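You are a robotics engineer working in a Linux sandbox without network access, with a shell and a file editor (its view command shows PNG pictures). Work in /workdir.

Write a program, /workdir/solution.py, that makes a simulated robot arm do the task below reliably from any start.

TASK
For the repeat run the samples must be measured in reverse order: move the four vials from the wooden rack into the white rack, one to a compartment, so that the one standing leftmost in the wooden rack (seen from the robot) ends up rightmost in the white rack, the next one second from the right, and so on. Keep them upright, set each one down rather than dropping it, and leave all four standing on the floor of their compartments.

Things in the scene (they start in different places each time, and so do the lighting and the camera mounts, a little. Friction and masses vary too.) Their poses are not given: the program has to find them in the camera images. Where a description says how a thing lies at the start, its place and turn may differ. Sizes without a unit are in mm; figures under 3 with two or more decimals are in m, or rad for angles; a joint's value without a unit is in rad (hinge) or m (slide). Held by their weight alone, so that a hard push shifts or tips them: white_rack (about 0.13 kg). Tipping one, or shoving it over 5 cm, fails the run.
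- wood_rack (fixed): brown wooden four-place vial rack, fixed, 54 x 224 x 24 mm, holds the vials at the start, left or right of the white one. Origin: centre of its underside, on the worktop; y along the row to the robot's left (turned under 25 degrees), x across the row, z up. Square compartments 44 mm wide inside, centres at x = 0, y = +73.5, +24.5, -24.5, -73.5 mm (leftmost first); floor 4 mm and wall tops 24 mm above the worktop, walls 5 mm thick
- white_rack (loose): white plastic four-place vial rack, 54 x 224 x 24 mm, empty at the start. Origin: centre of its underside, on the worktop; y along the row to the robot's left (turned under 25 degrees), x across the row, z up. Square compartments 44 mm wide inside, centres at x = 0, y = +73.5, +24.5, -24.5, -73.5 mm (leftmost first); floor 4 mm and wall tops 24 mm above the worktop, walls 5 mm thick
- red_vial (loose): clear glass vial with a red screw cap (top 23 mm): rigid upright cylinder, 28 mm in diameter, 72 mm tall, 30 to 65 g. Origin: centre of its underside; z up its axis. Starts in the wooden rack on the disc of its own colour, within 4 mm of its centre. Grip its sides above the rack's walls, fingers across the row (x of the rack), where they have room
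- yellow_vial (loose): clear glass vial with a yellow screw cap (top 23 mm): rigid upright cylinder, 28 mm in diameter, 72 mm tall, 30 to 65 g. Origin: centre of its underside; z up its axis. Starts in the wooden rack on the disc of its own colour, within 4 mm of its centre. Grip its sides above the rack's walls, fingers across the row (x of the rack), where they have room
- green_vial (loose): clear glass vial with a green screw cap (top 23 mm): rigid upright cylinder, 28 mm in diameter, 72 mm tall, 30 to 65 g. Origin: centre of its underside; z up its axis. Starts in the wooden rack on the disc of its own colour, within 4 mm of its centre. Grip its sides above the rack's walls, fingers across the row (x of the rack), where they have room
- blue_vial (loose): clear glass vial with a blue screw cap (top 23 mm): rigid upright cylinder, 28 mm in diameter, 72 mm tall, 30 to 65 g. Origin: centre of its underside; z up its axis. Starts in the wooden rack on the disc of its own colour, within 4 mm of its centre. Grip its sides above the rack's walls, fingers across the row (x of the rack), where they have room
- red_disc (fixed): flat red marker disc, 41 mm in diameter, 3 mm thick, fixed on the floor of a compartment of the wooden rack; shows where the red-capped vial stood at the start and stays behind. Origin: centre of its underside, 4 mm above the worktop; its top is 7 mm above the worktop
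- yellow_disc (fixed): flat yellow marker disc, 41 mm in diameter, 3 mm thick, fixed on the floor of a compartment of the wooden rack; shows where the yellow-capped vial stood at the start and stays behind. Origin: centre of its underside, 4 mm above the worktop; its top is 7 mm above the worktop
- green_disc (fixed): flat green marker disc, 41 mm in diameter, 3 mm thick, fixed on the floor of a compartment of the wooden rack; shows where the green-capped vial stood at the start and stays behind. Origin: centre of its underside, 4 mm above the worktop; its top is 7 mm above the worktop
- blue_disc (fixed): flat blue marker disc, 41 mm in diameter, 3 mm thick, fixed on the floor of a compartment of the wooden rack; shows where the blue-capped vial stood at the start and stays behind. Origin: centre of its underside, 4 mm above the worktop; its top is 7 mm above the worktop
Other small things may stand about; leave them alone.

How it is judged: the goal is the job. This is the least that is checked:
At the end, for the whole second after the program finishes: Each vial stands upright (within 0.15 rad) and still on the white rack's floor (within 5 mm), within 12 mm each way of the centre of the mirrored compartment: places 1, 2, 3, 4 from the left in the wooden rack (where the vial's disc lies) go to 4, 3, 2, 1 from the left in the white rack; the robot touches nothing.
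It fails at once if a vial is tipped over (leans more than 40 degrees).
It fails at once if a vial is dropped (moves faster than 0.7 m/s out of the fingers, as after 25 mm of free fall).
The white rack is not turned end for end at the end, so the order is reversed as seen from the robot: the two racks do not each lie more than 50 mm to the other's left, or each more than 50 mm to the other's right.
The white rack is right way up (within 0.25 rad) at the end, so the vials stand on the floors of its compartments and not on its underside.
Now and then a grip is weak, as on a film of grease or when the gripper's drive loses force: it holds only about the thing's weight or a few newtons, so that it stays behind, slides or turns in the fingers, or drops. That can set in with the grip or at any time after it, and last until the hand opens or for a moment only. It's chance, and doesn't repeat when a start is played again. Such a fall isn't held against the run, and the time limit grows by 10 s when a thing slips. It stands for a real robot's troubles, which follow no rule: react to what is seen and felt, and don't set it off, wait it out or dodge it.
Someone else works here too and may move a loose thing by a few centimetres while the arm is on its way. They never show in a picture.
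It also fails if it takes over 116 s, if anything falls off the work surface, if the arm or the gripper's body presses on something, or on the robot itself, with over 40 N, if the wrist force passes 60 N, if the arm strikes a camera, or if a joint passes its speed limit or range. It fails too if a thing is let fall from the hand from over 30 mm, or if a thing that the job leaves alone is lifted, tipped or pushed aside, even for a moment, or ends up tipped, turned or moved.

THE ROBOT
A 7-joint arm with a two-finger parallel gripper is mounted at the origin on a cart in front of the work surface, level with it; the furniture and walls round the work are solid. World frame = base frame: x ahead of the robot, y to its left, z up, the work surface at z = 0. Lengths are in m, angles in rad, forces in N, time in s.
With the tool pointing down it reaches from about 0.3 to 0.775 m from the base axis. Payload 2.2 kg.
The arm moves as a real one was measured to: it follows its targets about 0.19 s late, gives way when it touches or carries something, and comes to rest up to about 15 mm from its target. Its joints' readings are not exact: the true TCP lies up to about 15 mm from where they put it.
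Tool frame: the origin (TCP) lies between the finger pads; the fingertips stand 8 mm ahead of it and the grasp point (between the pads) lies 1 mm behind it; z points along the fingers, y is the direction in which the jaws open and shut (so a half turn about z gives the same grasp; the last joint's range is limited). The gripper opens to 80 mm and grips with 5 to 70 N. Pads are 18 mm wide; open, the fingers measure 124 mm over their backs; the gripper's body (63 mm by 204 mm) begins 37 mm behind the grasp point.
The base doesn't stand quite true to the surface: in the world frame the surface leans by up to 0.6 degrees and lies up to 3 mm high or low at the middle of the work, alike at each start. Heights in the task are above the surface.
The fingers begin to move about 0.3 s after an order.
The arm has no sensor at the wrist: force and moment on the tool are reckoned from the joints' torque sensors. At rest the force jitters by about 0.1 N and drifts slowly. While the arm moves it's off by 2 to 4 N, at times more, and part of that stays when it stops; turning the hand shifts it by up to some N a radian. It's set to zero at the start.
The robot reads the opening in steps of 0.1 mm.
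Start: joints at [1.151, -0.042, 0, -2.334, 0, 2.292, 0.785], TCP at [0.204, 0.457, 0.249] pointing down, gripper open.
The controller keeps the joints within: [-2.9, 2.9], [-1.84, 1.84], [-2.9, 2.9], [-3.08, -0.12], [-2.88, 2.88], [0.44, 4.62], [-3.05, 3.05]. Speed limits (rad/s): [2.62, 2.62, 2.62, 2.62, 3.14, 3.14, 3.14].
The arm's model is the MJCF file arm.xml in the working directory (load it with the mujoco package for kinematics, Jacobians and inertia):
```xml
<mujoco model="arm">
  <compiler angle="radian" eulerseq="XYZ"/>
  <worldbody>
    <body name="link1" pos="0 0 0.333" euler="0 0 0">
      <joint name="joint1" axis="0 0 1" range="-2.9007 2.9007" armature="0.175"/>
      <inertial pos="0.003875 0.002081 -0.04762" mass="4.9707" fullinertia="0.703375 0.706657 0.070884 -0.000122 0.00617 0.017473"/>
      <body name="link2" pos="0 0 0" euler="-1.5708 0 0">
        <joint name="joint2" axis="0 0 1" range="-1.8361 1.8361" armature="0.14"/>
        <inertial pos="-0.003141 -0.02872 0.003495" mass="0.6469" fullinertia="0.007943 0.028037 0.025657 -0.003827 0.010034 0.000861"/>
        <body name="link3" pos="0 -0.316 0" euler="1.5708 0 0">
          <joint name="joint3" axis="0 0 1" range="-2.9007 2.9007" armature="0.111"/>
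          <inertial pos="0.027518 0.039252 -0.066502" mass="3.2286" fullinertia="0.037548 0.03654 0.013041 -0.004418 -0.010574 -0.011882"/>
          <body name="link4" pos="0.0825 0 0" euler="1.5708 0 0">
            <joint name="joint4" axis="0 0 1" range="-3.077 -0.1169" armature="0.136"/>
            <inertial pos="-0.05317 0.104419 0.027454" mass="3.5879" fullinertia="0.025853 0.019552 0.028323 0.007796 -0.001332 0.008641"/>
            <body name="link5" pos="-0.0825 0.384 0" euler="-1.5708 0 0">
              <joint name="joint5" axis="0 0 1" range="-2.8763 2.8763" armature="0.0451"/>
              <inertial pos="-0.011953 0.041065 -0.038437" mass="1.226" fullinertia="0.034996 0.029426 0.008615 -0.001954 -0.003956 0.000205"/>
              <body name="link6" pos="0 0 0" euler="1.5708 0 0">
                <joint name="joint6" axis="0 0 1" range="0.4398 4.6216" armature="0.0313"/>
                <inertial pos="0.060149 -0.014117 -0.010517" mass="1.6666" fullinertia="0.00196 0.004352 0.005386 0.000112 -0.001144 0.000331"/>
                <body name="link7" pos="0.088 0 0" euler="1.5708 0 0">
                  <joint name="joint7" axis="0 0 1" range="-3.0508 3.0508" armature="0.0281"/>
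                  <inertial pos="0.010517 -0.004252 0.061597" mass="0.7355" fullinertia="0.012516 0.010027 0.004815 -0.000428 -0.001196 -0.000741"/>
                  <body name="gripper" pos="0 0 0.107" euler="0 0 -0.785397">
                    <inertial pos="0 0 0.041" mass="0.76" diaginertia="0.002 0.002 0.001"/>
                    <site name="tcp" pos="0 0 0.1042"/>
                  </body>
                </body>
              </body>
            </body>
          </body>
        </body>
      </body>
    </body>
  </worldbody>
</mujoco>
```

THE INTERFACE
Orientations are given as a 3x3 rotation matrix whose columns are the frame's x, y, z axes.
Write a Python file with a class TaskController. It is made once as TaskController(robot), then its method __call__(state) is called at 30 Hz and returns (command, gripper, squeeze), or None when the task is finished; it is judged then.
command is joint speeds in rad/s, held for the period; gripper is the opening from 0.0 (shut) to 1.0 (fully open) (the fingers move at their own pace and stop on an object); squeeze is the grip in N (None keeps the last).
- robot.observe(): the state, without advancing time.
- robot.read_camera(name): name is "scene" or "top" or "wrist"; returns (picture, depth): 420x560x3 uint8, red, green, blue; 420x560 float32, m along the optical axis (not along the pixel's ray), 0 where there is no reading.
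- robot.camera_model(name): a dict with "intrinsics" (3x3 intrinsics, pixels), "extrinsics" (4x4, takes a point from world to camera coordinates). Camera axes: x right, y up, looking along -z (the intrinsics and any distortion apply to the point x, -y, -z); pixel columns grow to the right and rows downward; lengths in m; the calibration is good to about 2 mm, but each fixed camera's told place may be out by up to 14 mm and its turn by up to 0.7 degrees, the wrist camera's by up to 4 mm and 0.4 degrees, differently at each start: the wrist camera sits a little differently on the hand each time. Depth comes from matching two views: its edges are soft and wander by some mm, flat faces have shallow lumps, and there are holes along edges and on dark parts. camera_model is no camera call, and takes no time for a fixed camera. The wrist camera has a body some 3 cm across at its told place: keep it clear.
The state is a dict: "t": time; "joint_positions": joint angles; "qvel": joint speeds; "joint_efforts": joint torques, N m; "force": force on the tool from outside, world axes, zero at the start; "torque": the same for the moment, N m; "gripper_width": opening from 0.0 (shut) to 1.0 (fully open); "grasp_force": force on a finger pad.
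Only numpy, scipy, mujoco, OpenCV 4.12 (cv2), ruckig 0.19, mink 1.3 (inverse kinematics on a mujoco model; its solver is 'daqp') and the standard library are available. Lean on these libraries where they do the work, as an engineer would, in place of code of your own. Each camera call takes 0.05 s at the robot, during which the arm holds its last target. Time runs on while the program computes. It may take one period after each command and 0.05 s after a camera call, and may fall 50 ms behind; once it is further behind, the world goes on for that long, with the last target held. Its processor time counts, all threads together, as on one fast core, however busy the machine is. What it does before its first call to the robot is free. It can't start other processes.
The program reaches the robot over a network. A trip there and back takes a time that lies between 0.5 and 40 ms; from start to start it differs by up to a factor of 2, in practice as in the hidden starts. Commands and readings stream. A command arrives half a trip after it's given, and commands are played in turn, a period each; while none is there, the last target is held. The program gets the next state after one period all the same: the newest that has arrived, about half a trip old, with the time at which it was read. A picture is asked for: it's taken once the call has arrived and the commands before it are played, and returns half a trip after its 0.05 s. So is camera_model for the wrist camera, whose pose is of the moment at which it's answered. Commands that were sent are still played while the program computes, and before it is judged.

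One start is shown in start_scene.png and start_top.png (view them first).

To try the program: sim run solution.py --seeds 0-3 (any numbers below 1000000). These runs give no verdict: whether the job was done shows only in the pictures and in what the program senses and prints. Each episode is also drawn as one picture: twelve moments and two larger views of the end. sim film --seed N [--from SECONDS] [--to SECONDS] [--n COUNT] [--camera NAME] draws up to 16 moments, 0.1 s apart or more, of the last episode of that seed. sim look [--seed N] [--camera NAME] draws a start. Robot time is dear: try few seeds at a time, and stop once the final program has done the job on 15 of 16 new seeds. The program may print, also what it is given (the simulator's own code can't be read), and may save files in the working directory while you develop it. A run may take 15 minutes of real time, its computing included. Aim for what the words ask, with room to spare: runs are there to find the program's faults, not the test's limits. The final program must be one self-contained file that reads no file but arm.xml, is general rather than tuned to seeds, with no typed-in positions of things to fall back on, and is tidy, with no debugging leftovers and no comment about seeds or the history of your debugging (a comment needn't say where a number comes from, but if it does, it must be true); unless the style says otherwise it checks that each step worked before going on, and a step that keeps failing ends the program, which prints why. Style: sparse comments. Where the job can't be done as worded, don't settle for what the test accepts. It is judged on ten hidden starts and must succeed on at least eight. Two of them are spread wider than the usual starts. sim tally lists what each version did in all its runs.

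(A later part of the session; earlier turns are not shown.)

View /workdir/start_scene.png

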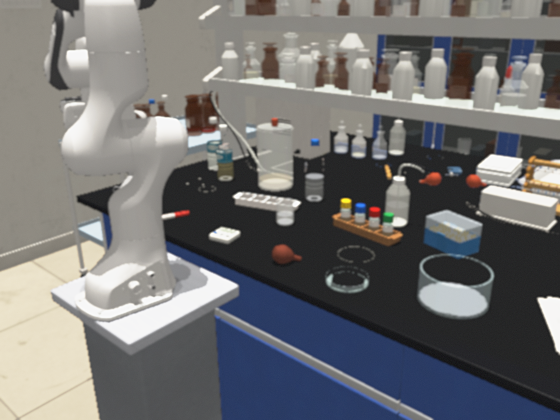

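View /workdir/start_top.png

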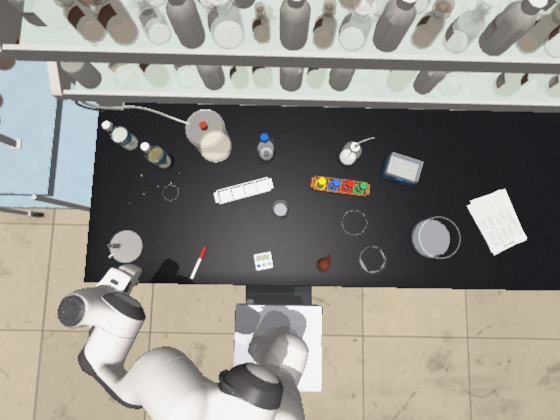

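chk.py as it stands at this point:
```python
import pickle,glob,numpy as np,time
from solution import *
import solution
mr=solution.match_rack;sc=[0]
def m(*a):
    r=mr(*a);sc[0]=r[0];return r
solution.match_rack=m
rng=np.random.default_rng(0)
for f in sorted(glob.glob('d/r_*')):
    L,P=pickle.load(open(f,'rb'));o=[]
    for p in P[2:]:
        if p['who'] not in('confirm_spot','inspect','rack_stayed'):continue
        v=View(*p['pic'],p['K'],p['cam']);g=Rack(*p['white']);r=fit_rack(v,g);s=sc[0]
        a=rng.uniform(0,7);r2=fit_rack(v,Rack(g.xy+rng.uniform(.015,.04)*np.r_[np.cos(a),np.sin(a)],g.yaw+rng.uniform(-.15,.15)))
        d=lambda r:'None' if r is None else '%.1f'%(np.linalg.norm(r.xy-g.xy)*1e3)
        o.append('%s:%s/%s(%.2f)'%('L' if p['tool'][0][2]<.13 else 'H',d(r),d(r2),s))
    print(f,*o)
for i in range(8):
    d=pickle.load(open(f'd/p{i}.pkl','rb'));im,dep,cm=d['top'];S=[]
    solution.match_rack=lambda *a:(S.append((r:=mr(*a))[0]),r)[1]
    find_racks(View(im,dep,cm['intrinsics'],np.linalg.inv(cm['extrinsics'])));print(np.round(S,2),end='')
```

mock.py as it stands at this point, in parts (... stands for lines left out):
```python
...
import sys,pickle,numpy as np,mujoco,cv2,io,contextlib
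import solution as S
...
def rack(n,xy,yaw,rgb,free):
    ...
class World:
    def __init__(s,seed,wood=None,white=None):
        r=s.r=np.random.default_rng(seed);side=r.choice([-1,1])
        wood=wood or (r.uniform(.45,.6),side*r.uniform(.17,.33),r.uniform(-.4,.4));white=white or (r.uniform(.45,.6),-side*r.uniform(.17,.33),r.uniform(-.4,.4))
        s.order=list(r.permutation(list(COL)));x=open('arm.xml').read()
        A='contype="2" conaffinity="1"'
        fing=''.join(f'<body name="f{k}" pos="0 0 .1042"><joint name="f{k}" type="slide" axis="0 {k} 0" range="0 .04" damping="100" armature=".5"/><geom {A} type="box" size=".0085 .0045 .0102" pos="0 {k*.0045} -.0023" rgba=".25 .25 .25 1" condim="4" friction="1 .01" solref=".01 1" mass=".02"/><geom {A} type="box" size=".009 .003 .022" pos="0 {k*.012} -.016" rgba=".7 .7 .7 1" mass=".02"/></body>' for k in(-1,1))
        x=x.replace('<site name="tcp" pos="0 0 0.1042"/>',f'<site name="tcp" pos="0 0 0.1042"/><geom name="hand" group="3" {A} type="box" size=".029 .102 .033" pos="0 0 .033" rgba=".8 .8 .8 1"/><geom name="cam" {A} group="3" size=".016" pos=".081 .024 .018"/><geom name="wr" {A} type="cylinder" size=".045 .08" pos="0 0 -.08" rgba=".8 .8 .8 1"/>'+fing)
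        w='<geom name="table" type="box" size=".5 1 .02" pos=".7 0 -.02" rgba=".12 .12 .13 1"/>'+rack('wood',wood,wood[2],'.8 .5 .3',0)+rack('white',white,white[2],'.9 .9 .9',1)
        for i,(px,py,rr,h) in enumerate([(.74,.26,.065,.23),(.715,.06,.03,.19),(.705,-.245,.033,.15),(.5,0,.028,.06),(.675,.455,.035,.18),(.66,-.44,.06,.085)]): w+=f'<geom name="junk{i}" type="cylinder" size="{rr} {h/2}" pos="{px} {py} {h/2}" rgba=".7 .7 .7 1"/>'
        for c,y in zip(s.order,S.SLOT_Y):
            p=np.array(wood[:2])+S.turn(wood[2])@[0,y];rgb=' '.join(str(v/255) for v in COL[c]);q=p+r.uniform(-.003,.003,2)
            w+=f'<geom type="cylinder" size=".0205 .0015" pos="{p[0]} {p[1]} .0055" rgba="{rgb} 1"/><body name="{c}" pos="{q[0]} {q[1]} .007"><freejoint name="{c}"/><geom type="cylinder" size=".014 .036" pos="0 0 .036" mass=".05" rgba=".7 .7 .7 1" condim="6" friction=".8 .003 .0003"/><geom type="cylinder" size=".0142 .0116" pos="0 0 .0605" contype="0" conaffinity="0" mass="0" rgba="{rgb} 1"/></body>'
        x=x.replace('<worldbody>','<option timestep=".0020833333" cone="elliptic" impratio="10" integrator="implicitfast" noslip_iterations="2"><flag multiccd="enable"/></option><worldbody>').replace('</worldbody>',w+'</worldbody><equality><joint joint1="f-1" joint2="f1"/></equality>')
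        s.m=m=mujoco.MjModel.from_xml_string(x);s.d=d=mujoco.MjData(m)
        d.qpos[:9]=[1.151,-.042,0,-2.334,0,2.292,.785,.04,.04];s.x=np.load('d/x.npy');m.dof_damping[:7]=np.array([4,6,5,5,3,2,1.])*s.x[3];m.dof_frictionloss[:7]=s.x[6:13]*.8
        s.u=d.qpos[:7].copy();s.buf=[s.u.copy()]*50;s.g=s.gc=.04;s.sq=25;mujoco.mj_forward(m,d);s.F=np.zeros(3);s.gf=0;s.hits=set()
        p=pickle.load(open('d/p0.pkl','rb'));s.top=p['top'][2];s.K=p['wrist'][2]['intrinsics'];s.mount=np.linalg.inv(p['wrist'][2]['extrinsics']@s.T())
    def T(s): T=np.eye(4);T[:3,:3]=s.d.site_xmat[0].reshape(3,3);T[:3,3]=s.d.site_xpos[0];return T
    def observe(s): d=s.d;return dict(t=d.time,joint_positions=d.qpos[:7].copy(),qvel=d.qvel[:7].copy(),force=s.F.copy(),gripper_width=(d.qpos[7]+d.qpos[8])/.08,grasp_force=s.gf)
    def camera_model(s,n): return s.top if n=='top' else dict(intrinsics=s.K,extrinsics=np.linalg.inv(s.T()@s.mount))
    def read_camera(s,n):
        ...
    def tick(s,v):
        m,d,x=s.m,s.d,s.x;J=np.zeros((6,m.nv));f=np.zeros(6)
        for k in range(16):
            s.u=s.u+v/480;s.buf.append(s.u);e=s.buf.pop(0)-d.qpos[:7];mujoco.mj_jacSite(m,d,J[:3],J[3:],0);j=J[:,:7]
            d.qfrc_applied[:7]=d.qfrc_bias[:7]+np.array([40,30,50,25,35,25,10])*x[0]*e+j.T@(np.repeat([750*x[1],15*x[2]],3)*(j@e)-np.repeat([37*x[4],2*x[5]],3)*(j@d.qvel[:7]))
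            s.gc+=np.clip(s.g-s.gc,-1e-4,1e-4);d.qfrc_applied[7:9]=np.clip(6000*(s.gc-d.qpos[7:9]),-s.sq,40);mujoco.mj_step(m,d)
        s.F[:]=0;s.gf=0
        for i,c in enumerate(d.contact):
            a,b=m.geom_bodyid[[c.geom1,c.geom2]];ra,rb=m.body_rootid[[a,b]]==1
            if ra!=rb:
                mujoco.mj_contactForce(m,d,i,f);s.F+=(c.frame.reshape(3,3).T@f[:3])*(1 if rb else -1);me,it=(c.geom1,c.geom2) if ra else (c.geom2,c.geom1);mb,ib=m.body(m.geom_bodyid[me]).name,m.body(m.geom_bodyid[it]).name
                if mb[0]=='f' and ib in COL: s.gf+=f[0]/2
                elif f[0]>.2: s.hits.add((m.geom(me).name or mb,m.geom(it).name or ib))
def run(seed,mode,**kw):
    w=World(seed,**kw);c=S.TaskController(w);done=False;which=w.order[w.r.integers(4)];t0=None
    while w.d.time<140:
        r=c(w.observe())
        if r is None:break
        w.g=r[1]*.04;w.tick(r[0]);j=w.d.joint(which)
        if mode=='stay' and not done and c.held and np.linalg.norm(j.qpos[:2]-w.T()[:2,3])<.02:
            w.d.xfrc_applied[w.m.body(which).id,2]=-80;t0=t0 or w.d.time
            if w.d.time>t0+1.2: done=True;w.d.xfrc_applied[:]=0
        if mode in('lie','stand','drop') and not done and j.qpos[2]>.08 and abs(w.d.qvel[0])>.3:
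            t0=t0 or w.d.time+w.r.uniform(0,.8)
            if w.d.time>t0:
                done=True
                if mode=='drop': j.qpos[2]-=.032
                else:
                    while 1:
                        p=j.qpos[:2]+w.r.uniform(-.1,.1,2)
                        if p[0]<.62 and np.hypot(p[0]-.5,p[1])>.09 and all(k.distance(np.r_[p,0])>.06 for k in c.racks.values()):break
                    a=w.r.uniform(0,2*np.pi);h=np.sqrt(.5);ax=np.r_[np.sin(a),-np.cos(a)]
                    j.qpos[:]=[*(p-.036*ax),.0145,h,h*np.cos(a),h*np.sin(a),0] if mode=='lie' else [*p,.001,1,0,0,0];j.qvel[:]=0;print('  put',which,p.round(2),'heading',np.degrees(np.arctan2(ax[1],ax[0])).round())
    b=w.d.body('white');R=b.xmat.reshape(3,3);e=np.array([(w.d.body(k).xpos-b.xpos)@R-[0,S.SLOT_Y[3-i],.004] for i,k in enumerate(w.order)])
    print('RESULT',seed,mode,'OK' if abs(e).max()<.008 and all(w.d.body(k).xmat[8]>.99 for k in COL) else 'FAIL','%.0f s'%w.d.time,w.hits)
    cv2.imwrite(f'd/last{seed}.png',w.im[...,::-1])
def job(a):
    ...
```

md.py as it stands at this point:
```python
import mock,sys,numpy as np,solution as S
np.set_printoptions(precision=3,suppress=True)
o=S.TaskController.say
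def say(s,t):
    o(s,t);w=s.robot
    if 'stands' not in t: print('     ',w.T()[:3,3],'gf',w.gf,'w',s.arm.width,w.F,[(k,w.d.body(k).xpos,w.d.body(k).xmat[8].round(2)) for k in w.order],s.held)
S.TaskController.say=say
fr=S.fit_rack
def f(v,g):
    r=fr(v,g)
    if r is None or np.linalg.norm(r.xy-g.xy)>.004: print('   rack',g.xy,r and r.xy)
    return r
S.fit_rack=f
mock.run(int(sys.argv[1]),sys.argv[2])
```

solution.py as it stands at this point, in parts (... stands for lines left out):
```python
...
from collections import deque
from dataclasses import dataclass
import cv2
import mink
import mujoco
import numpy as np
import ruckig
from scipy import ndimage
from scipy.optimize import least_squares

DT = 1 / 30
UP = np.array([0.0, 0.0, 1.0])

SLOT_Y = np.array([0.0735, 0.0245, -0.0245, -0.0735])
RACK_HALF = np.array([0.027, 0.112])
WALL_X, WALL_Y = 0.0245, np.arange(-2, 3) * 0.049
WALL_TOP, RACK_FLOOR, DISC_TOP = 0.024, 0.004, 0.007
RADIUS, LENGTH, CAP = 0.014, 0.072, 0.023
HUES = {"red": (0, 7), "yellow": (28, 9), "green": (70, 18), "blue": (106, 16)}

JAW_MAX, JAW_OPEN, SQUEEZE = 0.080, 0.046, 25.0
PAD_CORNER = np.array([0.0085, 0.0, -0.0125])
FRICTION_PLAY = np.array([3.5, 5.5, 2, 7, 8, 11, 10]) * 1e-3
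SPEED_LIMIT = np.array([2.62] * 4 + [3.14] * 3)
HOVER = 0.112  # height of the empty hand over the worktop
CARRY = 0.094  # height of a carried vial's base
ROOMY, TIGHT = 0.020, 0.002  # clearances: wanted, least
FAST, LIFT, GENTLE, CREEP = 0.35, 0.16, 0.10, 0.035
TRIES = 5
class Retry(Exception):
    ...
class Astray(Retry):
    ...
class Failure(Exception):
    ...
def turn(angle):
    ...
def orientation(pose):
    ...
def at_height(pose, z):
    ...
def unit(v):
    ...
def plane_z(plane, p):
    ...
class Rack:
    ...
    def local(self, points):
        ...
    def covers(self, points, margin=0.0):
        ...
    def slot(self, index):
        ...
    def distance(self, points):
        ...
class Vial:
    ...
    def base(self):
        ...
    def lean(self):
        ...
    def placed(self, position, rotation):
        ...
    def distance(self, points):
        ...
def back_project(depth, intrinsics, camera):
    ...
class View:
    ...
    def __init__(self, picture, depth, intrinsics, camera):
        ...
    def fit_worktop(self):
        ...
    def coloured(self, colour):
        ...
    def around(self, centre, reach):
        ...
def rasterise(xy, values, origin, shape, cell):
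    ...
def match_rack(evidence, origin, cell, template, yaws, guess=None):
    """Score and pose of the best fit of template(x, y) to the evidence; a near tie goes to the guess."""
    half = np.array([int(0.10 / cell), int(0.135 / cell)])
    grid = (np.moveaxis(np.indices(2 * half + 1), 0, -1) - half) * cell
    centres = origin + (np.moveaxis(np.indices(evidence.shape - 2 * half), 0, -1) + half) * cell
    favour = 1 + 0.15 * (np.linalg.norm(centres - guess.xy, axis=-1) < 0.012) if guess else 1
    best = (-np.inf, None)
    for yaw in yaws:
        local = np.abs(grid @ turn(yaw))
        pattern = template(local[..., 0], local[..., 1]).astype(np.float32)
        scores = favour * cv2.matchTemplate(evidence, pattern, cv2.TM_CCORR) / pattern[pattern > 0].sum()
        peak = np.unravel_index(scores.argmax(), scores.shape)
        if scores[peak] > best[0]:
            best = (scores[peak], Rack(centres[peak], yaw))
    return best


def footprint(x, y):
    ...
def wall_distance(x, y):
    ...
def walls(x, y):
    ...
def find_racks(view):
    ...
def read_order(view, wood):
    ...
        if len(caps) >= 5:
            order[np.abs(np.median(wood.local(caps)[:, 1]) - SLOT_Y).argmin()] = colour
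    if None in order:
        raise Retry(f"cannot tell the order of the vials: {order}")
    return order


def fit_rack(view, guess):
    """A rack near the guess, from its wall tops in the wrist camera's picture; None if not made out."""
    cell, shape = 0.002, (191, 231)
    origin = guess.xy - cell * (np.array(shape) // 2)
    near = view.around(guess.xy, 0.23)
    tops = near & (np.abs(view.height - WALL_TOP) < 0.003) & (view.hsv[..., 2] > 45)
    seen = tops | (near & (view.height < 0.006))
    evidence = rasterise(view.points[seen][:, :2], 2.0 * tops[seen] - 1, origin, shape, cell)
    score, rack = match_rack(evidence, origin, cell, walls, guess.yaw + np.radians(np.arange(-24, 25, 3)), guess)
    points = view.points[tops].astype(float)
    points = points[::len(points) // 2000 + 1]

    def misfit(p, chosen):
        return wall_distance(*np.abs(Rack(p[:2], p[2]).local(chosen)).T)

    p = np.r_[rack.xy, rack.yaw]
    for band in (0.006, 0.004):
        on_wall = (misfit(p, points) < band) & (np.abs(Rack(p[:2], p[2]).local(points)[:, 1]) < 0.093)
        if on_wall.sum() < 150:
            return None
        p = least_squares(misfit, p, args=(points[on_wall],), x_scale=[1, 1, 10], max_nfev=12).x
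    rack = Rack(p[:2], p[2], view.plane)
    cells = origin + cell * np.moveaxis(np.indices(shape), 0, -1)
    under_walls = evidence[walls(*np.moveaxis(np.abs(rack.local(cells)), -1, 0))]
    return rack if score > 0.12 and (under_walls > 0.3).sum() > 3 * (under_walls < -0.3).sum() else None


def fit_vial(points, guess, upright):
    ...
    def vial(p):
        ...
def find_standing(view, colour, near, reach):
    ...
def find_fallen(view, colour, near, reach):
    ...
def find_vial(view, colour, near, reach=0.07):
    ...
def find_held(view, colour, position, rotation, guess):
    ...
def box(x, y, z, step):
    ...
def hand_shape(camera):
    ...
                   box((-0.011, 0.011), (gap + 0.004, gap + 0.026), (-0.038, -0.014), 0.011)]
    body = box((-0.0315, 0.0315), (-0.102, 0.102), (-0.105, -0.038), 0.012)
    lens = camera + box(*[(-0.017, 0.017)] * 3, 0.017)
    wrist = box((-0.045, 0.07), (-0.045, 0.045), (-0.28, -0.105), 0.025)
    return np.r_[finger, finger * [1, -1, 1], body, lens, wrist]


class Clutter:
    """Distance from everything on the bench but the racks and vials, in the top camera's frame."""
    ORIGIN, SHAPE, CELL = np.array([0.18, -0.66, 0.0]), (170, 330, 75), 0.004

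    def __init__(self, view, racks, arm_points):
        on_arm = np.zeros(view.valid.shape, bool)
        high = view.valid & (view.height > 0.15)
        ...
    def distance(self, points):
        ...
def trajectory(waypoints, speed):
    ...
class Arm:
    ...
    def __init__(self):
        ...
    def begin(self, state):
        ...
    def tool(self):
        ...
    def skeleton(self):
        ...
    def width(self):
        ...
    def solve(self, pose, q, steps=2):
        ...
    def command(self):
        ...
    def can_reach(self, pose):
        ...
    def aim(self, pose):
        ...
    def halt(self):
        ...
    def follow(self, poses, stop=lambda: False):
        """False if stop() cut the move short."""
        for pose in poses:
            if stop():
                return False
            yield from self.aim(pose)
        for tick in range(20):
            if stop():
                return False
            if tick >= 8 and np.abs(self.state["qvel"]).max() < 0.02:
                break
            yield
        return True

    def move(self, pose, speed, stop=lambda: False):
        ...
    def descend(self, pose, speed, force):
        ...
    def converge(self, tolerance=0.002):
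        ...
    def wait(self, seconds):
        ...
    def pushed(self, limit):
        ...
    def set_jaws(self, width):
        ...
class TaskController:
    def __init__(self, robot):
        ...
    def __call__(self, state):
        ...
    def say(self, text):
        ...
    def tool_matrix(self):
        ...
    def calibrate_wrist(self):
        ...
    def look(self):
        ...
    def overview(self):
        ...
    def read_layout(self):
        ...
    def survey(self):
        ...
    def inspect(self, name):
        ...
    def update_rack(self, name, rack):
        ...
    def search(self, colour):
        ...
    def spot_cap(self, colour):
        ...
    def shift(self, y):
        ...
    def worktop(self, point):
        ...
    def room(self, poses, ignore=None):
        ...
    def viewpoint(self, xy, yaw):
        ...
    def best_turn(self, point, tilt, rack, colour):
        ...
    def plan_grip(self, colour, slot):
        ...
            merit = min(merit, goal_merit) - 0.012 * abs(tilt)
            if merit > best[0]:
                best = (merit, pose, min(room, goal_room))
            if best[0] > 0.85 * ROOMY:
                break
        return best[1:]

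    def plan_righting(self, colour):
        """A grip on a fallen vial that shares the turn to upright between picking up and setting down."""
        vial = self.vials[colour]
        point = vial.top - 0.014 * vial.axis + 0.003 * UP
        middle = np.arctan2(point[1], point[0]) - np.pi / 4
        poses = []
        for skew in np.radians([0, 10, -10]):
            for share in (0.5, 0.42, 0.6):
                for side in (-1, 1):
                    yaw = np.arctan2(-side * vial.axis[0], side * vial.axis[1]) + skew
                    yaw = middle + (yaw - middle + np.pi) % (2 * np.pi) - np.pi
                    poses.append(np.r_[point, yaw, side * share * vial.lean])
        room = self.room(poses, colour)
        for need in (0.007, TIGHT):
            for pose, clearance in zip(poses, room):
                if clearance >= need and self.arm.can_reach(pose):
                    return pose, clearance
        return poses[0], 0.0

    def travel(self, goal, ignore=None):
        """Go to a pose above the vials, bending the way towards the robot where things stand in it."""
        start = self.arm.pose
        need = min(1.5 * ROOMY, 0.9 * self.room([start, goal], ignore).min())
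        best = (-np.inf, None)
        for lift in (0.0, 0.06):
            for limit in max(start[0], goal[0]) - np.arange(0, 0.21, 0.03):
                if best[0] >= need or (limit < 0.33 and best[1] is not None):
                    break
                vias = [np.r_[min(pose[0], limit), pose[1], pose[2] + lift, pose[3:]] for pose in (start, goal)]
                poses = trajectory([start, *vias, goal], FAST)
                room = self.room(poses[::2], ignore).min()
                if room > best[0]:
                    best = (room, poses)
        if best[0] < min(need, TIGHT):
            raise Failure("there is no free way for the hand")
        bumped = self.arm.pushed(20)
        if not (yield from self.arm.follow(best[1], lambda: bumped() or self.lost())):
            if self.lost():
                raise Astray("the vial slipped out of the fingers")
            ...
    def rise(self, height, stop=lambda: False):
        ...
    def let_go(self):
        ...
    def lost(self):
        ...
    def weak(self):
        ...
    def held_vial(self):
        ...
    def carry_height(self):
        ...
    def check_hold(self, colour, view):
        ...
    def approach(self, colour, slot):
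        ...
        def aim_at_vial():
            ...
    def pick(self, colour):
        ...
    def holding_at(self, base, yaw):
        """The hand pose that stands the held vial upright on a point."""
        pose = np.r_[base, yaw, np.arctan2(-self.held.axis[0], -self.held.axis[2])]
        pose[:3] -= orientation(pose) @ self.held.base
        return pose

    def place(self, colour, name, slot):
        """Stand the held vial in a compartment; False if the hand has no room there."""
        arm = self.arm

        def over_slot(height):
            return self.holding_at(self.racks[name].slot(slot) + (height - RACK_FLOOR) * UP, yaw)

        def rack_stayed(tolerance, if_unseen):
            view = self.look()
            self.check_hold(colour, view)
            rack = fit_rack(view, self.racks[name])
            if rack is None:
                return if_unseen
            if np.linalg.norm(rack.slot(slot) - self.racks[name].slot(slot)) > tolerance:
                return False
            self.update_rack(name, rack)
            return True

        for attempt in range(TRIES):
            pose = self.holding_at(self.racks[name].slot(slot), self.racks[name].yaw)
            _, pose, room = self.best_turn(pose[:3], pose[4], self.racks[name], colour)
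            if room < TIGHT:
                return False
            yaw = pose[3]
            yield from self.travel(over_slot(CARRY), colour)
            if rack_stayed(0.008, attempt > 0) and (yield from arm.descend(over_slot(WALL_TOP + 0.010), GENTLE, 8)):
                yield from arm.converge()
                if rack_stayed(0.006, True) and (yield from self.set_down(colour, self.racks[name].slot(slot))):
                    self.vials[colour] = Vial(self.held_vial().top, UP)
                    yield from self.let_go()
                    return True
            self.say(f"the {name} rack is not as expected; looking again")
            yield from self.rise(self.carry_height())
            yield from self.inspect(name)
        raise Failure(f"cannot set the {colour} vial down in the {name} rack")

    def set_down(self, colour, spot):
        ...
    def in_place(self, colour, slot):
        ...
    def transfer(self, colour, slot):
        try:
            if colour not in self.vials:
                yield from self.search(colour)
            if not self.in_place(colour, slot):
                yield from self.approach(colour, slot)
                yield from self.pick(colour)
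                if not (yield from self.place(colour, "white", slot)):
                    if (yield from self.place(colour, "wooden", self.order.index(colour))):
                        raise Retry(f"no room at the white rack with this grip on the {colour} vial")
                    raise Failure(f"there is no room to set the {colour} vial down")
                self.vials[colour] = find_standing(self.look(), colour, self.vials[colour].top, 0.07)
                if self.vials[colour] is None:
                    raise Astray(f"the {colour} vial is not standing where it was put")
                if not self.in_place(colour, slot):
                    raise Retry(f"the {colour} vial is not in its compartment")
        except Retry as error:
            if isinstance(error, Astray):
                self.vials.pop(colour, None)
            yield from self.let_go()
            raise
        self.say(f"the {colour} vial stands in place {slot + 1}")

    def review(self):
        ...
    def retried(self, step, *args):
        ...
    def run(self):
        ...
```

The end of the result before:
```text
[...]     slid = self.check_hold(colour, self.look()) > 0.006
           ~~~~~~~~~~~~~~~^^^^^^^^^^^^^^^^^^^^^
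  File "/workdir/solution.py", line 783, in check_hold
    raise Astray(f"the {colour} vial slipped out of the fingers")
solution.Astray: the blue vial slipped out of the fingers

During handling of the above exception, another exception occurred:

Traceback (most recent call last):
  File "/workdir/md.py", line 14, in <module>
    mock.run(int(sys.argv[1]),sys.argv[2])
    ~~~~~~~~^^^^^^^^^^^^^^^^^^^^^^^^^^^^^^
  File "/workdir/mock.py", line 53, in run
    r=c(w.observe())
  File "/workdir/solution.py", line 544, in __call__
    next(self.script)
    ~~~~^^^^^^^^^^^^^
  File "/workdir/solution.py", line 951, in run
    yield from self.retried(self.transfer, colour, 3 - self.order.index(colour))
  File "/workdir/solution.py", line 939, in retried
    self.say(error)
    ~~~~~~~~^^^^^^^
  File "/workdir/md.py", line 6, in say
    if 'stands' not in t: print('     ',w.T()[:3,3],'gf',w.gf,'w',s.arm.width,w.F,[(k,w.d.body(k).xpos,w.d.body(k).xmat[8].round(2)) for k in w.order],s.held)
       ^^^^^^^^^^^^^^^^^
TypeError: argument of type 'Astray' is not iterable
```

```bash
cd /workdir; python - <<'E'
s=open('solution.py').read()
def rep(a,b):
    global s
    assert s.count(a)==1,a
    s=s.replace(a,b)
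rep('''def fit_rack(view, guess):
    """A rack near the guess, from its wall tops in the wrist camera's picture; None if not made out."""
    cell, shape = 0.002, (191, 231)
    origin = guess.xy - cell * (np.array(shape) // 2)
''','''def fit_rack(view, guess, reach=0.09):
    """A rack within reach of the guess, from its wall tops in a wrist picture; None if not made out."""
    cell = 0.002
    half = ((TEMPLATE_HALF + reach) / cell).astype(int)
    origin, shape = guess.xy - cell * half, tuple(2 * half + 1)
''')
rep("half = np.array([int(0.10 / cell), int(0.135 / cell)])","half = (TEMPLATE_HALF / cell).astype(int)")
rep("WALL_X, WALL_Y =","TEMPLATE_HALF = np.array([0.10, 0.135])\nWALL_X, WALL_Y =")
rep('''        def rack_stayed(tolerance, if_unseen):
            view = self.look()
            self.check_hold(colour, view)
            rack = fit_rack(view, self.racks[name])
            if rack is None:
                return if_unseen
            if np.linalg.norm(rack.slot(slot) - self.racks[name].slot(slot)) > tolerance:
''','''        def rack_stayed(close_up):
            # Close up the compartments look alike, and a rack just inspected may be half hidden.
            view = self.look()
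            self.check_hold(colour, view)
            rack = fit_rack(view, self.racks[name], 0.022 if close_up or inspected else 0.09)
            if rack is None:
                return inspected
            if np.linalg.norm(rack.slot(slot) - self.racks[name].slot(slot)) > 0.007:
''')
rep("        for attempt in range(TRIES):\n            pose = self.holding_at","        inspected = False\n        for _ in range(TRIES):\n            pose = self.holding_at")
rep("rack_stayed(0.008, attempt > 0)","rack_stayed(close_up=False)")
rep("rack_stayed(0.006, True)","rack_stayed(close_up=True)")
rep("            yield from self.inspect(name)\n","            yield from self.inspect(name)\n            inspected = True\n")
open('solution.py','w').write(s)
m=open('mock.py').read()
m=m.replace('solref=".01 1"','solref=".005 1" solimp=".99 .999 .001" priority="1"').replace("=-80;t0","=0;w.sq=.1 if j.qpos[2]>.009 or t0 else 25;t0=t0 or (w.d.time if w.sq<1 else None)#").replace("if w.d.time>t0+1.2: done=True;w.d.xfrc_applied[:]=0","pass\n        if mode=='stay' and t0 and w.g>.01: done=True;w.sq=25")
m=m.replace("s.F[:]=0;s.gf=0","s.F[:]=0;s.gf=0").replace("grasp_force=s.gf","grasp_force=25. if s.gf>.01 else 0.")
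open('mock.py','w').write(m)
E
sed -i "s/not in t:/not in str(t):/" md.py; wc -l solution.py;  OMP_NUM_THREADS=1 python mock.py stay:1,2 drop:0,3 lie:3,5,7,8,9,10,11,12,13,14,15,16
```

```text
961 solution.py
 50.5 s  the grip on the blue vial was weak; it is back down for a new one
RESULT 1 stay OK 64 s set()
 27.2 s  the grip on the yellow vial was weak; it is back down for a new one
RESULT 2 stay OK 68 s set()
 13.4 s  the vial slipped out of the fingers
 14.4 s  found the red vial, leaning 0 degrees
RESULT 0 drop OK 70 s set()
 53.5 s  the vial slipped out of the fingers
 54.4 s  found the blue vial, leaning 0 degrees
RESULT 3 drop OK 67 s set()
  put blue [0.49 0.1 ] heading -37.0
 53.5 s  the vial slipped out of the fingers
 59.6 s  found the blue vial, leaning 90 degrees
Stopped: there is no room for the hand to move the blue vial
RESULT 3 lie FAIL 60 s set()
  put red [0.42 0.1 ] heading -69.0
 13.9 s  the vial slipped out of the fingers
 20.1 s  found the red vial, leaning 90 degrees
RESULT 5 lie OK 76 s set()
  put blue [0.45 0.18] heading 78.0
 44.5 s  the vial slipped out of the fingers
 50.3 s  found the blue vial, leaning 90 degrees
Stopped: there is no room for the hand to move the blue vial
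RESULT 7 lie FAIL 50 s set()
  put blue [0.46 0.17] heading -119.0
 14.0 s  the vial slipped out of the fingers
 20.2 s  found the blue vial, leaning 90 degrees
RESULT 8 lie OK 81 s set()
  put yellow [0.6  0.05] heading 12.0
 11.9 s  the vial slipped out of the fingers
 18.3 s  found the yellow vial, leaning 90 degrees
Stopped: there is no room for the hand to move the yellow vial
RESULT 9 lie FAIL 18 s set()
  put yellow [0.41 0.09] heading 86.0
 52.6 s  the vial slipped out of the fingers
 58.6 s  found the yellow vial, leaning 90 degrees
 77.8 s  the white rack is not as expected; looking again
 83.8 s  the white rack is not as expected; looking again
 89.9 s  the white rack is not as expected; looking again
 95.9 s  the white rack is not as expected; looking again
101.9 s  the white rack is not as expected; looking again
Stopped: cannot set the yellow vial down in the white rack
RESULT 10 lie FAIL 105 s set()
  put yellow [ 0.62 -0.01] heading -29.0
 11.6 s  the vial slipped out of the fingers
 18.4 s  found the yellow vial, leaning 90 degrees
Stopped: there is no room for the hand to move the yellow vial
RESULT 11 lie FAIL 18 s set()
  put red [0.47 0.13] heading 102.0
 53.1 s  the vial slipped out of the fingers
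 59.4 s  found the red vial, leaning 90 degrees
 74.6 s  the white rack is not as expected; looking again
 81.8 s  the white rack is not as expected; looking again
 89.1 s  the white rack is not as expected; looking again
 96.4 s  the white rack is not as expected; looking again
103.7 s  the white rack is not as expected; looking again
Stopped: cannot set the red vial down in the white rack
RESULT 12 lie FAIL 107 s set()
  put yellow [ 0.54 -0.1 ] heading -113.0
 57.4 s  the vial slipped out of the fingers
 64.5 s  found the yellow vial, leaning 90 degrees
 75.2 s  the white rack is not as expected; looking again
 82.5 s  the white rack is not as expected; looking again
 89.7 s  the white rack is not as expected; looking again
 96.9 s  the white rack is not as expected; looking again
RESULT 13 lie OK 110 s set()
  put red [0.57 0.08] heading -70.0
 12.4 s  the vial slipped out of the fingers
 18.8 s  found the red vial, leaning 90 degrees
Stopped: there is no room for the hand to move the red vial
RESULT 14 lie FAIL 19 s set()
  put blue [ 0.62 -0.08] heading 77.0
 28.3 s  the vial slipped out of the fingers
 35.5 s  found the blue vial, leaning 90 degrees
Stopped: there is no room for the hand to move the blue vial
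RESULT 15 lie FAIL 35 s set()
  put yellow [0.6  0.13] heading -52.0
 25.4 s  the vial slipped out of the fingers
 31.9 s  found the yellow vial, leaning 90 degrees
Stopped: there is no room for the hand to move the yellow vial
RESULT 16 lie FAIL 32 s set()
```

```bash
cd /workdir; grep -n "^def \|^class \|    def " solution.py | awk -F: '{printf "%s:%s; ",$1,substr($2,1,26)}'; echo; cat >> md.py <<'E'
E
python - <<'E'
s=open('md.py').read()
s=s.replace("mock.run(","""sd=S.TaskController.check_hold
def ch(s,c,v):
    r=sd(s,c,v);w=s.robot;print('   hold',round(w.d.time,1),sys._getframe(1).f_code.co_name,s.held_vial().base,w.d.body(c).xpos,np.degrees(s.arm.pose[3:]),w.F);return r
S.TaskController.check_hold=ch
mock.run(""").replace(",[(k,w.d.body(k).xpos,w.d.body(k).xmat[8].round(2)) for k in w.order]","")
open('md.py','w').write(s)
E
for a in "10 lie" "12 lie"; do OMP_NUM_THREADS=1 python md.py $a > "d/md_${a// /}.txt" & done; wait; for k in 10 12; do grep -A14 "leaning 90" d/md_${k}lie.txt; done
```

```text
41:class Retry(Exception); 45:class Astray(Retry); 49:class Failure(Exception); 53:def turn(angle); 58:def orientation(pose); 63:def at_height(pose, z); 67:def unit(v); 71:def plane_z(plane, p); 76:class Rack; 81:    def local(self, points; 84:    def covers(self, point; 87:    def slot(self, index); 91:    def distance(self, poi; 98:class Vial; 103:    def base(self); 107:    def lean(self); 110:    def placed(self, posit; 113:    def distance(self, poi; 122:def back_project(depth, in; 130:class View; 133:    def __init__(self, pic; 141:    def fit_worktop(self); 153:    def coloured(self, col; 159:    def around(self, centr; 164:def rasterise(xy, values, ; 173:def match_rack(evidence, o; 190:def footprint(x, y); 196:def wall_distance(x, y); 203:def walls(x, y); 208:def find_racks(view); 225:def read_order(view, wood); 238:def fit_rack(view, guess, ; 251:    def misfit(p, chosen); 266:def fit_vial(points, guess; 273:    def vial(p); 282:def find_standing(view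, co; 295:def find_fallen(view, colo; 321:def find_vial(view, colour; 325:def find_held(view, colour; 340:def box(x, y, z, step); 349:def hand_shape(camera); 360:class Clutter; 364:    def __init__(self, vie; 379:    def distance(self, poi; 384:def trajectory(waypoints, ; 405:class Arm; 408:    def __init__(self); 419:    def begin(self, state); 427:    def tool(self); 432:    def skeleton(self); 438:    def width(self); 441:    def solve(self, pose, ; 450:    def command(self); 463:    def can_reach(self, po; 469:    def aim(self, pose); 479:    def halt(self); 483:    def follow(self, poses; 497:    def move(self, pose, s; 500:    def descend(self, pose; 508:    def converge(self, tol; 514:    def wait(self, seconds; 518:    def pushed(self, limit; 523:    def set_jaws(self, wid; 534:class TaskController; 535:    def __init__(self, rob; 543:    def __call__(self, sta; 554:    def say(self, text); 559:    def tool_matrix(self); 564:    def calibrate_wrist(se; 582:    def look(self); 587:    def overview(self); 591:    def read_layout(self); 602:    def survey(self); 615:    def inspect(self, name; 627:    def update_rack(self, ; 634:    def search(self, colou; 650:    def spot_cap(self, col; 664:    def shift(self, y); 668:    def worktop(self, poin; 671:    def room(self, poses, ; 684:    def viewpoint(self, xy; 688:    def best_turn(self, po; 697:    def plan_grip(self, co; 715:    def plan_righting(self; 734:    def travel(self, goal,; 759:    def rise(self, height,; 763:    def let_go(self); 770:    def lost(self); 773:    def weak(self); 776:    def held_vial(self); 779:    def carry_height(self); 782:    def check_hold(self, c; 794:    def approach(self, col; 804:        def aim_at_vial(); 822:    def pick(self, colour); 842:    def holding_at(self, b; 848:    def place(self, colour; 852:        def over_slot(heig; 855:        def rack_stayed(cl; 887:    def set_down(self, col; 897:    def in_place(self, col; 902:    def transfer(self, col; 925:    def review(self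); 939:    def retried(self, step; 949:    def run(self); 
Traceback (most recent call last):
  File "/workdir/md.py", line 18, in <module>
    mock.run(int(sys.argv[1]),sys.argv[2])
    ~~~~~~~~^^^^^^^^^^^^^^^^^^^^^^^^^^^^^^
  File "/workdir/mock.py", line 53, in run
    r=c(w.observe())
  File "/workdir/solution.py", line 546, in __call__
    next(self.script)
    ~~~~^^^^^^^^^^^^^
  File "/workdir/solution.py", line 956, in run
    yield from self.retried(self.transfer, colour, 3 - self.order.index(colour))
  File "/workdir/solution.py", line 942, in retried
    return (yield from step(*args))
            ^^^^^^^^^^^^^^^^^^^^^^
  File "/workdir/solution.py", line 909, in transfer
    if not (yield from self.place(colour, "white", slot)):
            ^^^^^^^^^^^^^^^^^^^^^^^^^^^^^^^^^^^^^^^^^^^^
  File "/workdir/solution.py", line 875, in place
    if rack_stayed(close_up=False) and (yield from arm.descend(over_slot(WALL_TOP + 0.010), GENTLE, 8)):
       ~~~~~~~~~~~^^^^^^^^^^^^^^^^
  File "/workdir/solution.py", line 859, in rack_stayed
    rack = fit_rack(view, self.racks[name], 0.022 if close_up or inspected else 0.09)
TypeError: f() takes 2 positional arguments but 3 were given
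Traceback (most recent call last):
  File "/workdir/md.py", line 18, in <module>
    mock.run(int(sys.argv[1]),sys.argv[2])
    ~~~~~~~~^^^^^^^^^^^^^^^^^^^^^^^^^^^^^^
  File "/workdir/mock.py", line 53, in run
    r=c(w.observe())
  File "/workdir/solution.py", line 546, in __call__
    next(self.script)
    ~~~~^^^^^^^^^^^^^
  File "/workdir/solution.py", line 956, in run
    yield from self.retried(self.transfer, colour, 3 - self.order.index(colour))
  File "/workdir/solution.py", line 942, in retried
    return (yield from step(*args))
            ^^^^^^^^^^^^^^^^^^^^^^
  File "/workdir/solution.py", line 909, in transfer
    if not (yield from self.place(colour, "white", slot)):
            ^^^^^^^^^^^^^^^^^^^^^^^^^^^^^^^^^^^^^^^^^^^^
  File "/workdir/solution.py", line 875, in place
    if rack_stayed(close_up=False) and (yield from arm.descend(over_slot(WALL_TOP + 0.010), GENTLE, 8)):
       ~~~~~~~~~~~^^^^^^^^^^^^^^^^
  File "/workdir/solution.py", line 859, in rack_stayed
    rack = fit_rack(view, self.racks[name], 0.022 if close_up or inspected else 0.09)
TypeError: f() takes 2 positional arguments but 3 were given
```

```bash
cd /workdir; sed -i 's/def f(v,g):/def f(v,g,*a):/;s/r=fr(v,g)/r=fr(v,g,*a)/' md.py
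for a in "10 lie" "12 lie"; do OMP_NUM_THREADS=1 python md.py $a > "d/md_${a// /}.txt" & done; wait; for k in 10 12; do grep -A14 "leaning 90" d/md_${k}lie.txt; done
```

```text
 58.6 s  found the yellow vial, leaning 90 degrees
      [0.41  0.083 0.21 ] gf 0 w 0.04600000029228096 [0. 0. 0.] None
   hold 72.8 pick [0.406 0.047 0.149] [0.406 0.047 0.149] [-184.179  -44.864] [-0.001 -0.003 -0.49 ]
   hold 76.3 rack_stayed [ 0.516 -0.121  0.094] [ 0.516 -0.121  0.095] [-11.418  44.818] [-0.008 -0.004 -0.489]
   hold 77.8 rack_stayed [ 0.517 -0.122  0.034] [ 0.517 -0.122  0.035] [-11.418  44.742] [ 0.005 -0.006 -0.49 ]
   rack [ 0.528 -0.194] [ 0.526 -0.206]
 77.8 s  the white rack is not as expected; looking again
      [ 0.517 -0.118  0.093] gf 25.051534591619237 w 0.027968628081150332 [ 0.005 -0.006 -0.49 ] Vial(top=array([-0.012, -0.   , -0.006]), axis=array([-0.704, -0.002, -0.71 ]))
   hold 82.5 rack_stayed [ 0.516 -0.124  0.094] [ 0.516 -0.124  0.095] [-11.132  44.764] [-0.003 -0.004 -0.49 ]
   hold 83.8 rack_stayed [ 0.517 -0.123  0.034] [ 0.518 -0.123  0.035] [-11.132  44.837] [ 0.001  0.001 -0.489]
   rack [ 0.528 -0.197] [ 0.527 -0.208]
 83.8 s  the white rack is not as expected; looking again
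      [ 0.518 -0.119  0.093] gf 24.99989179419723 w 0.027941512183094264 [ 0.001  0.001 -0.489] Vial(top=array([-0.012, -0.   , -0.006]), axis=array([-0.705, -0.   , -0.709]))
   hold 88.5 rack_stayed [ 0.516 -0.125  0.095] [ 0.516 -0.124  0.095] [-11.01   44.829] [-0.003 -0.003 -0.49 ]
   hold 89.9 rack_stayed [ 0.518 -0.124  0.034] [ 0.518 -0.124  0.035] [-11.01   44.873] [ 0.001  0.001 -0.489]
 59.4 s  found the red vial, leaning 90 degrees
      [0.465 0.123 0.21 ] gf 0 w 0.04600000028230802 [0. 0. 0.] None
   hold 68.7 pick [0.481 0.095 0.147] [0.48  0.095 0.148] [-168.596  -44.861] [-0.003  0.008 -0.492]
   hold 73.0 rack_stayed [ 0.491 -0.133  0.09 ] [ 0.492 -0.133  0.091] [-22.068  45.006] [ 0.    0.   -0.49]
   rack [ 0.503 -0.207] [ 0.504 -0.211]
   hold 74.6 rack_stayed [ 0.495 -0.138  0.034] [ 0.495 -0.138  0.035] [-22.068  44.976] [-0.001  0.001 -0.492]
   rack [ 0.504 -0.211] [ 0.502 -0.22 ]
 74.6 s  the white rack is not as expected; looking again
      [ 0.496 -0.135  0.095] gf 24.996337963417936 w 0.027941177220894453 [-0.001  0.001 -0.492] Vial(top=array([-0.011, -0.   , -0.006]), axis=array([-0.707, -0.001, -0.708]))
   hold 80.2 rack_stayed [ 0.493 -0.137  0.095] [ 0.494 -0.137  0.096] [-21.967  44.96 ] [ 0.001 -0.001 -0.488]
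   hold 81.8 rack_stayed [ 0.495 -0.136  0.035] [ 0.495 -0.136  0.035] [-21.967  45.035] [ 0.   -0.   -0.49]
   rack [ 0.503 -0.208] [ 0.502 -0.22 ]
 81.8 s  the white rack is not as expected; looking again
      [ 0.496 -0.132  0.095] gf 24.992295639755348 w 0.027949587656160506 [ 0.   -0.   -0.49] Vial(top=array([-0.011, -0.   , -0.006]), axis=array([-0.707,  0.001, -0.707]))
   hold 87.4 rack_stayed [ 0.494 -0.137  0.095] [ 0.494 -0.137  0.095] [-21.955  45.016] [ 0.001 -0.001 -0.488]
```

```bash
cd /workdir; python - <<'E'
s=open('solution.py').read()
def rep(a,b):
    global s
    assert s.count(a)==1,a
    s=s.replace(a,b)
def between(a,b,new):
    global s
    i=s.index(a);j=s.index(b,i) if b else len(s)
    s=s[:i]+new+s[j:]
between("    def misfit(p, chosen)","    rack = Rack(p[:2], p[2], view.plane)",'''    p = coarse = np.r_[rack.xy, rack.yaw]

    def misfit(p, chosen):
        # The pull towards the coarse match holds the rack when no inner cross wall is in view.
        return np.r_[wall_distance(*np.abs(Rack(p[:2], p[2]).local(chosen)).T), 7 * (p - coarse)[:2]]

    for band in (0.006, 0.004):
        x, y = np.abs(Rack(p[:2], p[2]).local(points)).T
        on_wall = (wall_distance(x, y) < band) & (y < WALL_Y[-1] - 0.005)
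        if on_wall.sum() < 150:
            return None
        p = least_squares(misfit, p, args=(points[on_wall],), x_scale=[1, 1, 10], max_nfev=12).x
''')
rep("""                return False
            self.update_rack(name, rack)
            return True""","""                return False
            if not close_up:
                self.update_rack(name, rack)
            return True""")
between("    def plan_righting","    def travel(",'''    def plan_righting(self, colour):
        """A grip on a fallen vial, and its room: at best one that leans half the way the vial does."""
        vial = self.vials[colour]
        for shares in ((0.5, 0.42), (0.2, 0.0)):
            poses = [fallen_grip(vial, side, share, skew)
                     for skew in np.radians([0, 10, -10]) for share in shares for side in (-1, 1)]
            room = self.room(poses, colour)
            for need in (0.007, TIGHT):
                for pose, clearance in zip(poses, room):
                    if clearance >= need and self.arm.can_reach(pose):
                        return pose, clearance
        return poses[0], 0.0

    def plan_laying(self, colour):
        """The hand pose that lays the held vial in the open, where there is room to right it."""
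        tilt = self.holding_at(np.zeros(3), 0.0)[4]
        side = -np.sign(tilt)
        axis = np.r_[turn(-0.35) @ [0, -1], 0]
        vials = [Vial(np.r_[x, y, self.worktop((x, y)) + RADIUS], axis)
                 for x in np.arange(0.40, 0.58, 0.03) for y in np.arange(-0.33, 0.30, 0.03)]
        poses = [np.r_[vial.top, fallen_grip(vial, side, 0, 0)[3], tilt + side * np.pi / 2] for vial in vials]
        for pose in poses:
            pose[:3] -= orientation(pose) @ self.held.top
        lifted = np.r_[poses, [fallen_grip(vial, -1, 0.5, 0) for vial in vials]] + [0, 0, 0.008, 0, 0]
        room = self.room(lifted, colour).reshape(2, -1).min(0)
        bases = np.array([vial.base for vial in vials])
        gaps = [self.clutter.distance(bases - self.shift(bases[:, 1])),
                *(rack.distance(bases) for rack in self.racks.values())]
        room = np.minimum(room, np.min(gaps, axis=0) - 2 * RADIUS)
        if room.max() < 0.01:
            raise Failure(f"there is no open place to right the {colour} vial")
        return poses[room.argmax()]

''')
rep('''class Clutter:''','''def fallen_grip(vial, side, share, skew):
    """A hand pose across a fallen vial's cap, leaning by a share of the vial's lean; side is the camera's."""
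    point = vial.top - 0.014 * vial.axis + 0.003 * UP
    yaw = np.arctan2(-side * vial.axis[0], side * vial.axis[1]) + skew
    middle = np.arctan2(point[1], point[0]) - np.pi / 4
    return np.r_[point, middle + (yaw - middle + np.pi) % (2 * np.pi) - np.pi, side * share * vial.lean]


class Clutter:''')
rep('''    def in_place(''','''    def lay_aside(self, colour):
        pose = self.plan_laying(colour)
        yield from self.travel(at_height(pose, self.arm.pose[2]), colour)
        self.check_hold(colour, self.look())
        if (yield from self.arm.descend(at_height(pose, pose[2] + 0.02), GENTLE, 8)):
            yield from self.arm.descend(pose, CREEP, 6)
        self.vials[colour] = self.held_vial()
        if min(self.held_vial().top[2], self.held_vial().base[2]) > self.worktop(pose) + RADIUS + 0.005:
            raise Failure(f"cannot lay the {colour} vial down")
        yield from self.let_go()

    def in_place(''')
rep('''                yield from self.pick(colour)
''','''                yield from self.pick(colour)
                if abs(self.holding_at(np.zeros(3), 0.0)[4]) > MAX_TILT:
                    yield from self.lay_aside(colour)
                    raise Retry(f"laid the {colour} vial in the open, to right it from there")
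''')
s=s.replace("self.holding_at(np.zeros(3), 0.0)[4]","self.upright_tilt()")
rep("np.arctan2(-self.held.axis[0], -self.held.axis[2])]","self.upright_tilt()]")
rep("    def holding_at(","    def upright_tilt(self):\n        return np.arctan2(-self.held.axis[0], -self.held.axis[2])\n\n    def holding_at(")
rep("TRIES = 5","MAX_TILT = 1.0\nTRIES = 6")
open('solution.py','w').write(s)
E
python chk.py | cut -c1-260;  OMP_NUM_THREADS=1 python mock.py lie:3,5,6,7,8,9,10,11,12,13,14,15,16,17,18,19
```

```text
d/r_bgyr_18318.pkl H:1.6/1.5(0.50) L:1.6/1.6(0.44) H:1.3/1.3(0.74) L:1.4/1.3(0.55) H:0.2/0.1(0.75) H:0.8/0.7(0.61) H:1.2/1.2(0.76) H:0.7/0.6(0.59) H:1.5/1.6(0.75) H:0.3/0.3(0.61) H:1.8/1.7(0.74) H:0.3/0.2(0.58) H:1.3/1.4(0.75) H:0.7/0.5(0.59)
d/r_bgyr_18778.pkl H:1.5/1.5(0.50) L:1.4/1.6(0.42) H:1.1/1.1(0.73) L:1.2/1.3(0.54) H:0.4/0.5(0.74) L:1.2/0.9(0.69) H:4.1/4.0(0.34) L:2.8/2.4(0.33) H:3.8/3.8(0.77)
d/r_brgy_18861.pkl H:2.5/2.4(0.73) L:1.2/1.3(0.54) H:1.4/1.4(0.69) L:1.1/49.9(0.41) H:1.0/1.0(0.50) L:0.9/0.8(0.56) H:1.5/1.3(0.38) L:4.7/3.1(0.36) H:3.9/4.3(0.82)
d/r_byrg_18847.pkl H:1.8/1.8(0.54) L:1.4/1.4(0.43) H:1.1/1.0(0.69) L:1.5/49.9(0.40) H:0.8/0.9(0.49) L:1.1/1.3(0.53) H:1.8/1.7(0.38) L:2.4/2.9(0.37) H:3.0/3.2(0.78)
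d/r_gbyr_18334.pkl H:1.5/1.6(0.49) L:0.2/0.2(0.43) H:0.5/0.4(0.57) L:0.6/48.4(0.38) H:0.7/0.8(0.49) L:0.8/0.7(0.48) H:1.2/0.7(0.37) L:4.4/2.8(0.30) H:2.2/1.6(0.39) L:1.6/2.5(0.32) H:1.6/1.4(0.38) L:4.5/1.8(0.32) H:0.9/0.8(0.38) L:4.7/2.9(0.31) H:1.6/1.6(0.36) 
d/r_gbyr_18770.pkl H:1.5/1.6(0.46) L:0.1/0.1(0.43) H:0.4/0.6(0.60) L:0.5/49.0(0.40) H:0.9/0.7(0.48) L:0.9/0.9(0.47) H:1.4/1.3(0.40) L:4.4/5.7(0.30) H:1.9/2.4(0.80)
d/r_rbyg_18312.pkl H:1.2/1.3(0.57) L:0.5/0.5(0.42) H:0.3/0.2(0.62) L:0.6/49.4(0.38) H:0.7/0.7(0.62) L:0.6/49.3(0.42) H:0.8/0.8(0.51) L:0.7/0.5(0.53) H:1.3/1.1(0.37) L:1.7/0.5(0.35)
d/r_rgby_18785.pkl H:1.5/1.3(0.54) L:0.9/0.9(0.44) H:0.9/0.9(0.52) L:0.5/49.2(0.40) H:1.6/1.6(0.66) L:1.3/1.5(0.49) H:3.0/3.0(0.35) L:1.5/1.6(0.31) H:1.8/1.8(0.77) H:0.2/0.4(0.80)
d/r_rgyb_17869.pkl H:1.8/1.7(0.65) L:1.8/1.9(0.45) H:1.9/2.0(0.56) L:1.0/1.0(0.44) H:1.5/1.4(0.67) L:1.4/1.3(0.42) H:1.7/1.6(0.63) L:1.2/1.2(0.44) H:1.4/1.3(0.67) L:1.2/1.3(0.42)
d/r_rgyb_18215.pkl H:1.2/1.2(0.55) L:1.4/1.3(0.44) H:0.9/1.1(0.68) L:1.0/49.9(0.42) H:0.6/0.5(0.49) L:0.8/0.8(0.52) H:1.0/0.9(0.38) L:1.7/1.6(0.35)
d/r_rybg_18314.pkl H:2.0/1.9(0.78) L:1.2/1.2(0.78) H:1.6/1.6(0.64) L:0.8/49.7(0.41) H:0.7/0.8(0.50) L:0.6/0.6(0.53) H:1.7/1.5(0.41) L:3.3/4.9(0.33)
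d/r_rygb_18763.pkl H:0.9/0.9(0.52) L:1.6/1.7(0.45) H:1.2/1.1(0.67) L:1.1/50.0(0.41) H:0.8/1.0(0.49) L:1.1/1.0(0.54) H:1.4/1.4(0.37) L:2.8/1.6(0.38) H:2.8/2.6(0.77)
[0.38 0.64][0.36 0.55][0.4  0.61][0.35 0.62][0.41 0.61][0.37 0.59][0.35 0.49][0.37 0.6 ]
  put blue [0.49 0.1 ] heading -37.0
 53.1 s  the vial slipped out of the fingers
 59.3 s  found the blue vial, leaning 90 degrees
 72.2 s  laid the blue vial in the open, to right it from there
 83.1 s  the white rack is not as expected; looking again
 90.4 s  the white rack is not as expected; looking again
 97.7 s  the white rack is not as expected; looking again
105.0 s  the white rack is not as expected; looking again
112.3 s  the white rack is not as expected; looking again
119.6 s  the white rack is not as expected; looking again
Stopped: cannot set the blue vial down in the white rack
RESULT 3 lie FAIL 123 s set()
  put red [0.42 0.1 ] heading -69.0
 13.9 s  the vial slipped out of the fingers
 20.1 s  found the red vial, leaning 90 degrees
RESULT 5 lie OK 76 s set()
  put red [ 0.61 -0.11] heading -67.0
 11.7 s  the vial slipped out of the fingers
 18.7 s  found the red vial, leaning 90 degrees
 32.4 s  laid the red vial in the open, to right it from there
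RESULT 6 lie OK 92 s set()
  put blue [0.45 0.18] heading 78.0
 44.5 s  the vial slipped out of the fingers
 50.3 s  found the blue vial, leaning 90 degrees
 67.4 s  laid the blue vial in the open, to right it from there
RESULT 7 lie OK 96 s set()
  put blue [0.46 0.17] heading -119.0
 14.0 s  the vial slipped out of the fingers
 20.2 s  found the blue vial, leaning 90 degrees
RESULT 8 lie OK 81 s set()
  put yellow [0.6  0.05] heading 12.0
 11.9 s  the vial slipped out of the fingers
 18.3 s  found the yellow vial, leaning 90 degrees
 34.2 s  laid the yellow vial in the open, to right it from there
RESULT 9 lie OK 94 s set()
  put yellow [0.41 0.09] heading 86.0
 52.5 s  the vial slipped out of the fingers
 58.5 s  found the yellow vial, leaning 90 degrees
 77.7 s  the white rack is not as expected; looking again
 83.4 s  the white rack is not as expected; looking again
 89.4 s  the white rack is not as expected; looking again
RESULT 10 lie OK 100 s set()
  put yellow [ 0.62 -0.01] heading -29.0
 11.6 s  the vial slipped out of the fingers
 18.4 s  found the yellow vial, leaning 90 degrees
Stopped: there is no room for the hand to move the yellow vial
RESULT 11 lie FAIL 18 s set()
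  put red [0.47 0.13] heading 102.0
 53.1 s  the vial slipped out of the fingers
 59.3 s  found the red vial, leaning 90 degrees
 74.6 s  the white rack is not as expected; looking again
 81.8 s  the white rack is not as expected; looking again
RESULT 12 lie OK 95 s set()
  put yellow [ 0.54 -0.1 ] heading -113.0
 57.2 s  the vial slipped out of the fingers
 64.3 s  found the yellow vial, leaning 90 degrees
RESULT 13 lie OK 80 s set()
  put red [0.57 0.08] heading -70.0
 12.4 s  the vial slipped out of the fingers
 18.8 s  found the red vial, leaning 90 degrees
Stopped: there is no room for the hand to move the red vial
RESULT 14 lie FAIL 19 s set()
  put blue [ 0.62 -0.08] heading 77.0
 28.3 s  the vial slipped out of the fingers
 35.4 s  found the blue vial, leaning 90 degrees
 53.2 s  laid the blue vial in the open, to right it from there
RESULT 15 lie OK 94 s set()
  put yellow [0.6  0.13] heading -52.0
 25.4 s  the vial slipped out of the fingers
 31.9 s  found the yellow vial, leaning 90 degrees
 45.7 s  laid the yellow vial in the open, to right it from there
RESULT 16 lie OK 85 s set()
  put blue [0.39 0.  ] heading -62.0
 40.1 s  the vial slipped out of the fingers
 46.7 s  found the blue vial, leaning 90 degrees
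Stopped: there is no room for the hand to move the blue vial
RESULT 17 lie FAIL 47 s set()
  put red [0.48 0.27] heading -173.0
 29.1 s  the vial slipped out of the fingers
 35.1 s  found the red vial, leaning 90 degrees
RESULT 18 lie OK 83 s set()
  put red [0.6  0.04] heading 21.0
 28.5 s  the vial slipped out of the fingers
 35.1 s  found the red vial, leaning 90 degrees
Stopped: there is no room for the hand to move the red vial
RESULT 19 lie FAIL 35 s set()
```

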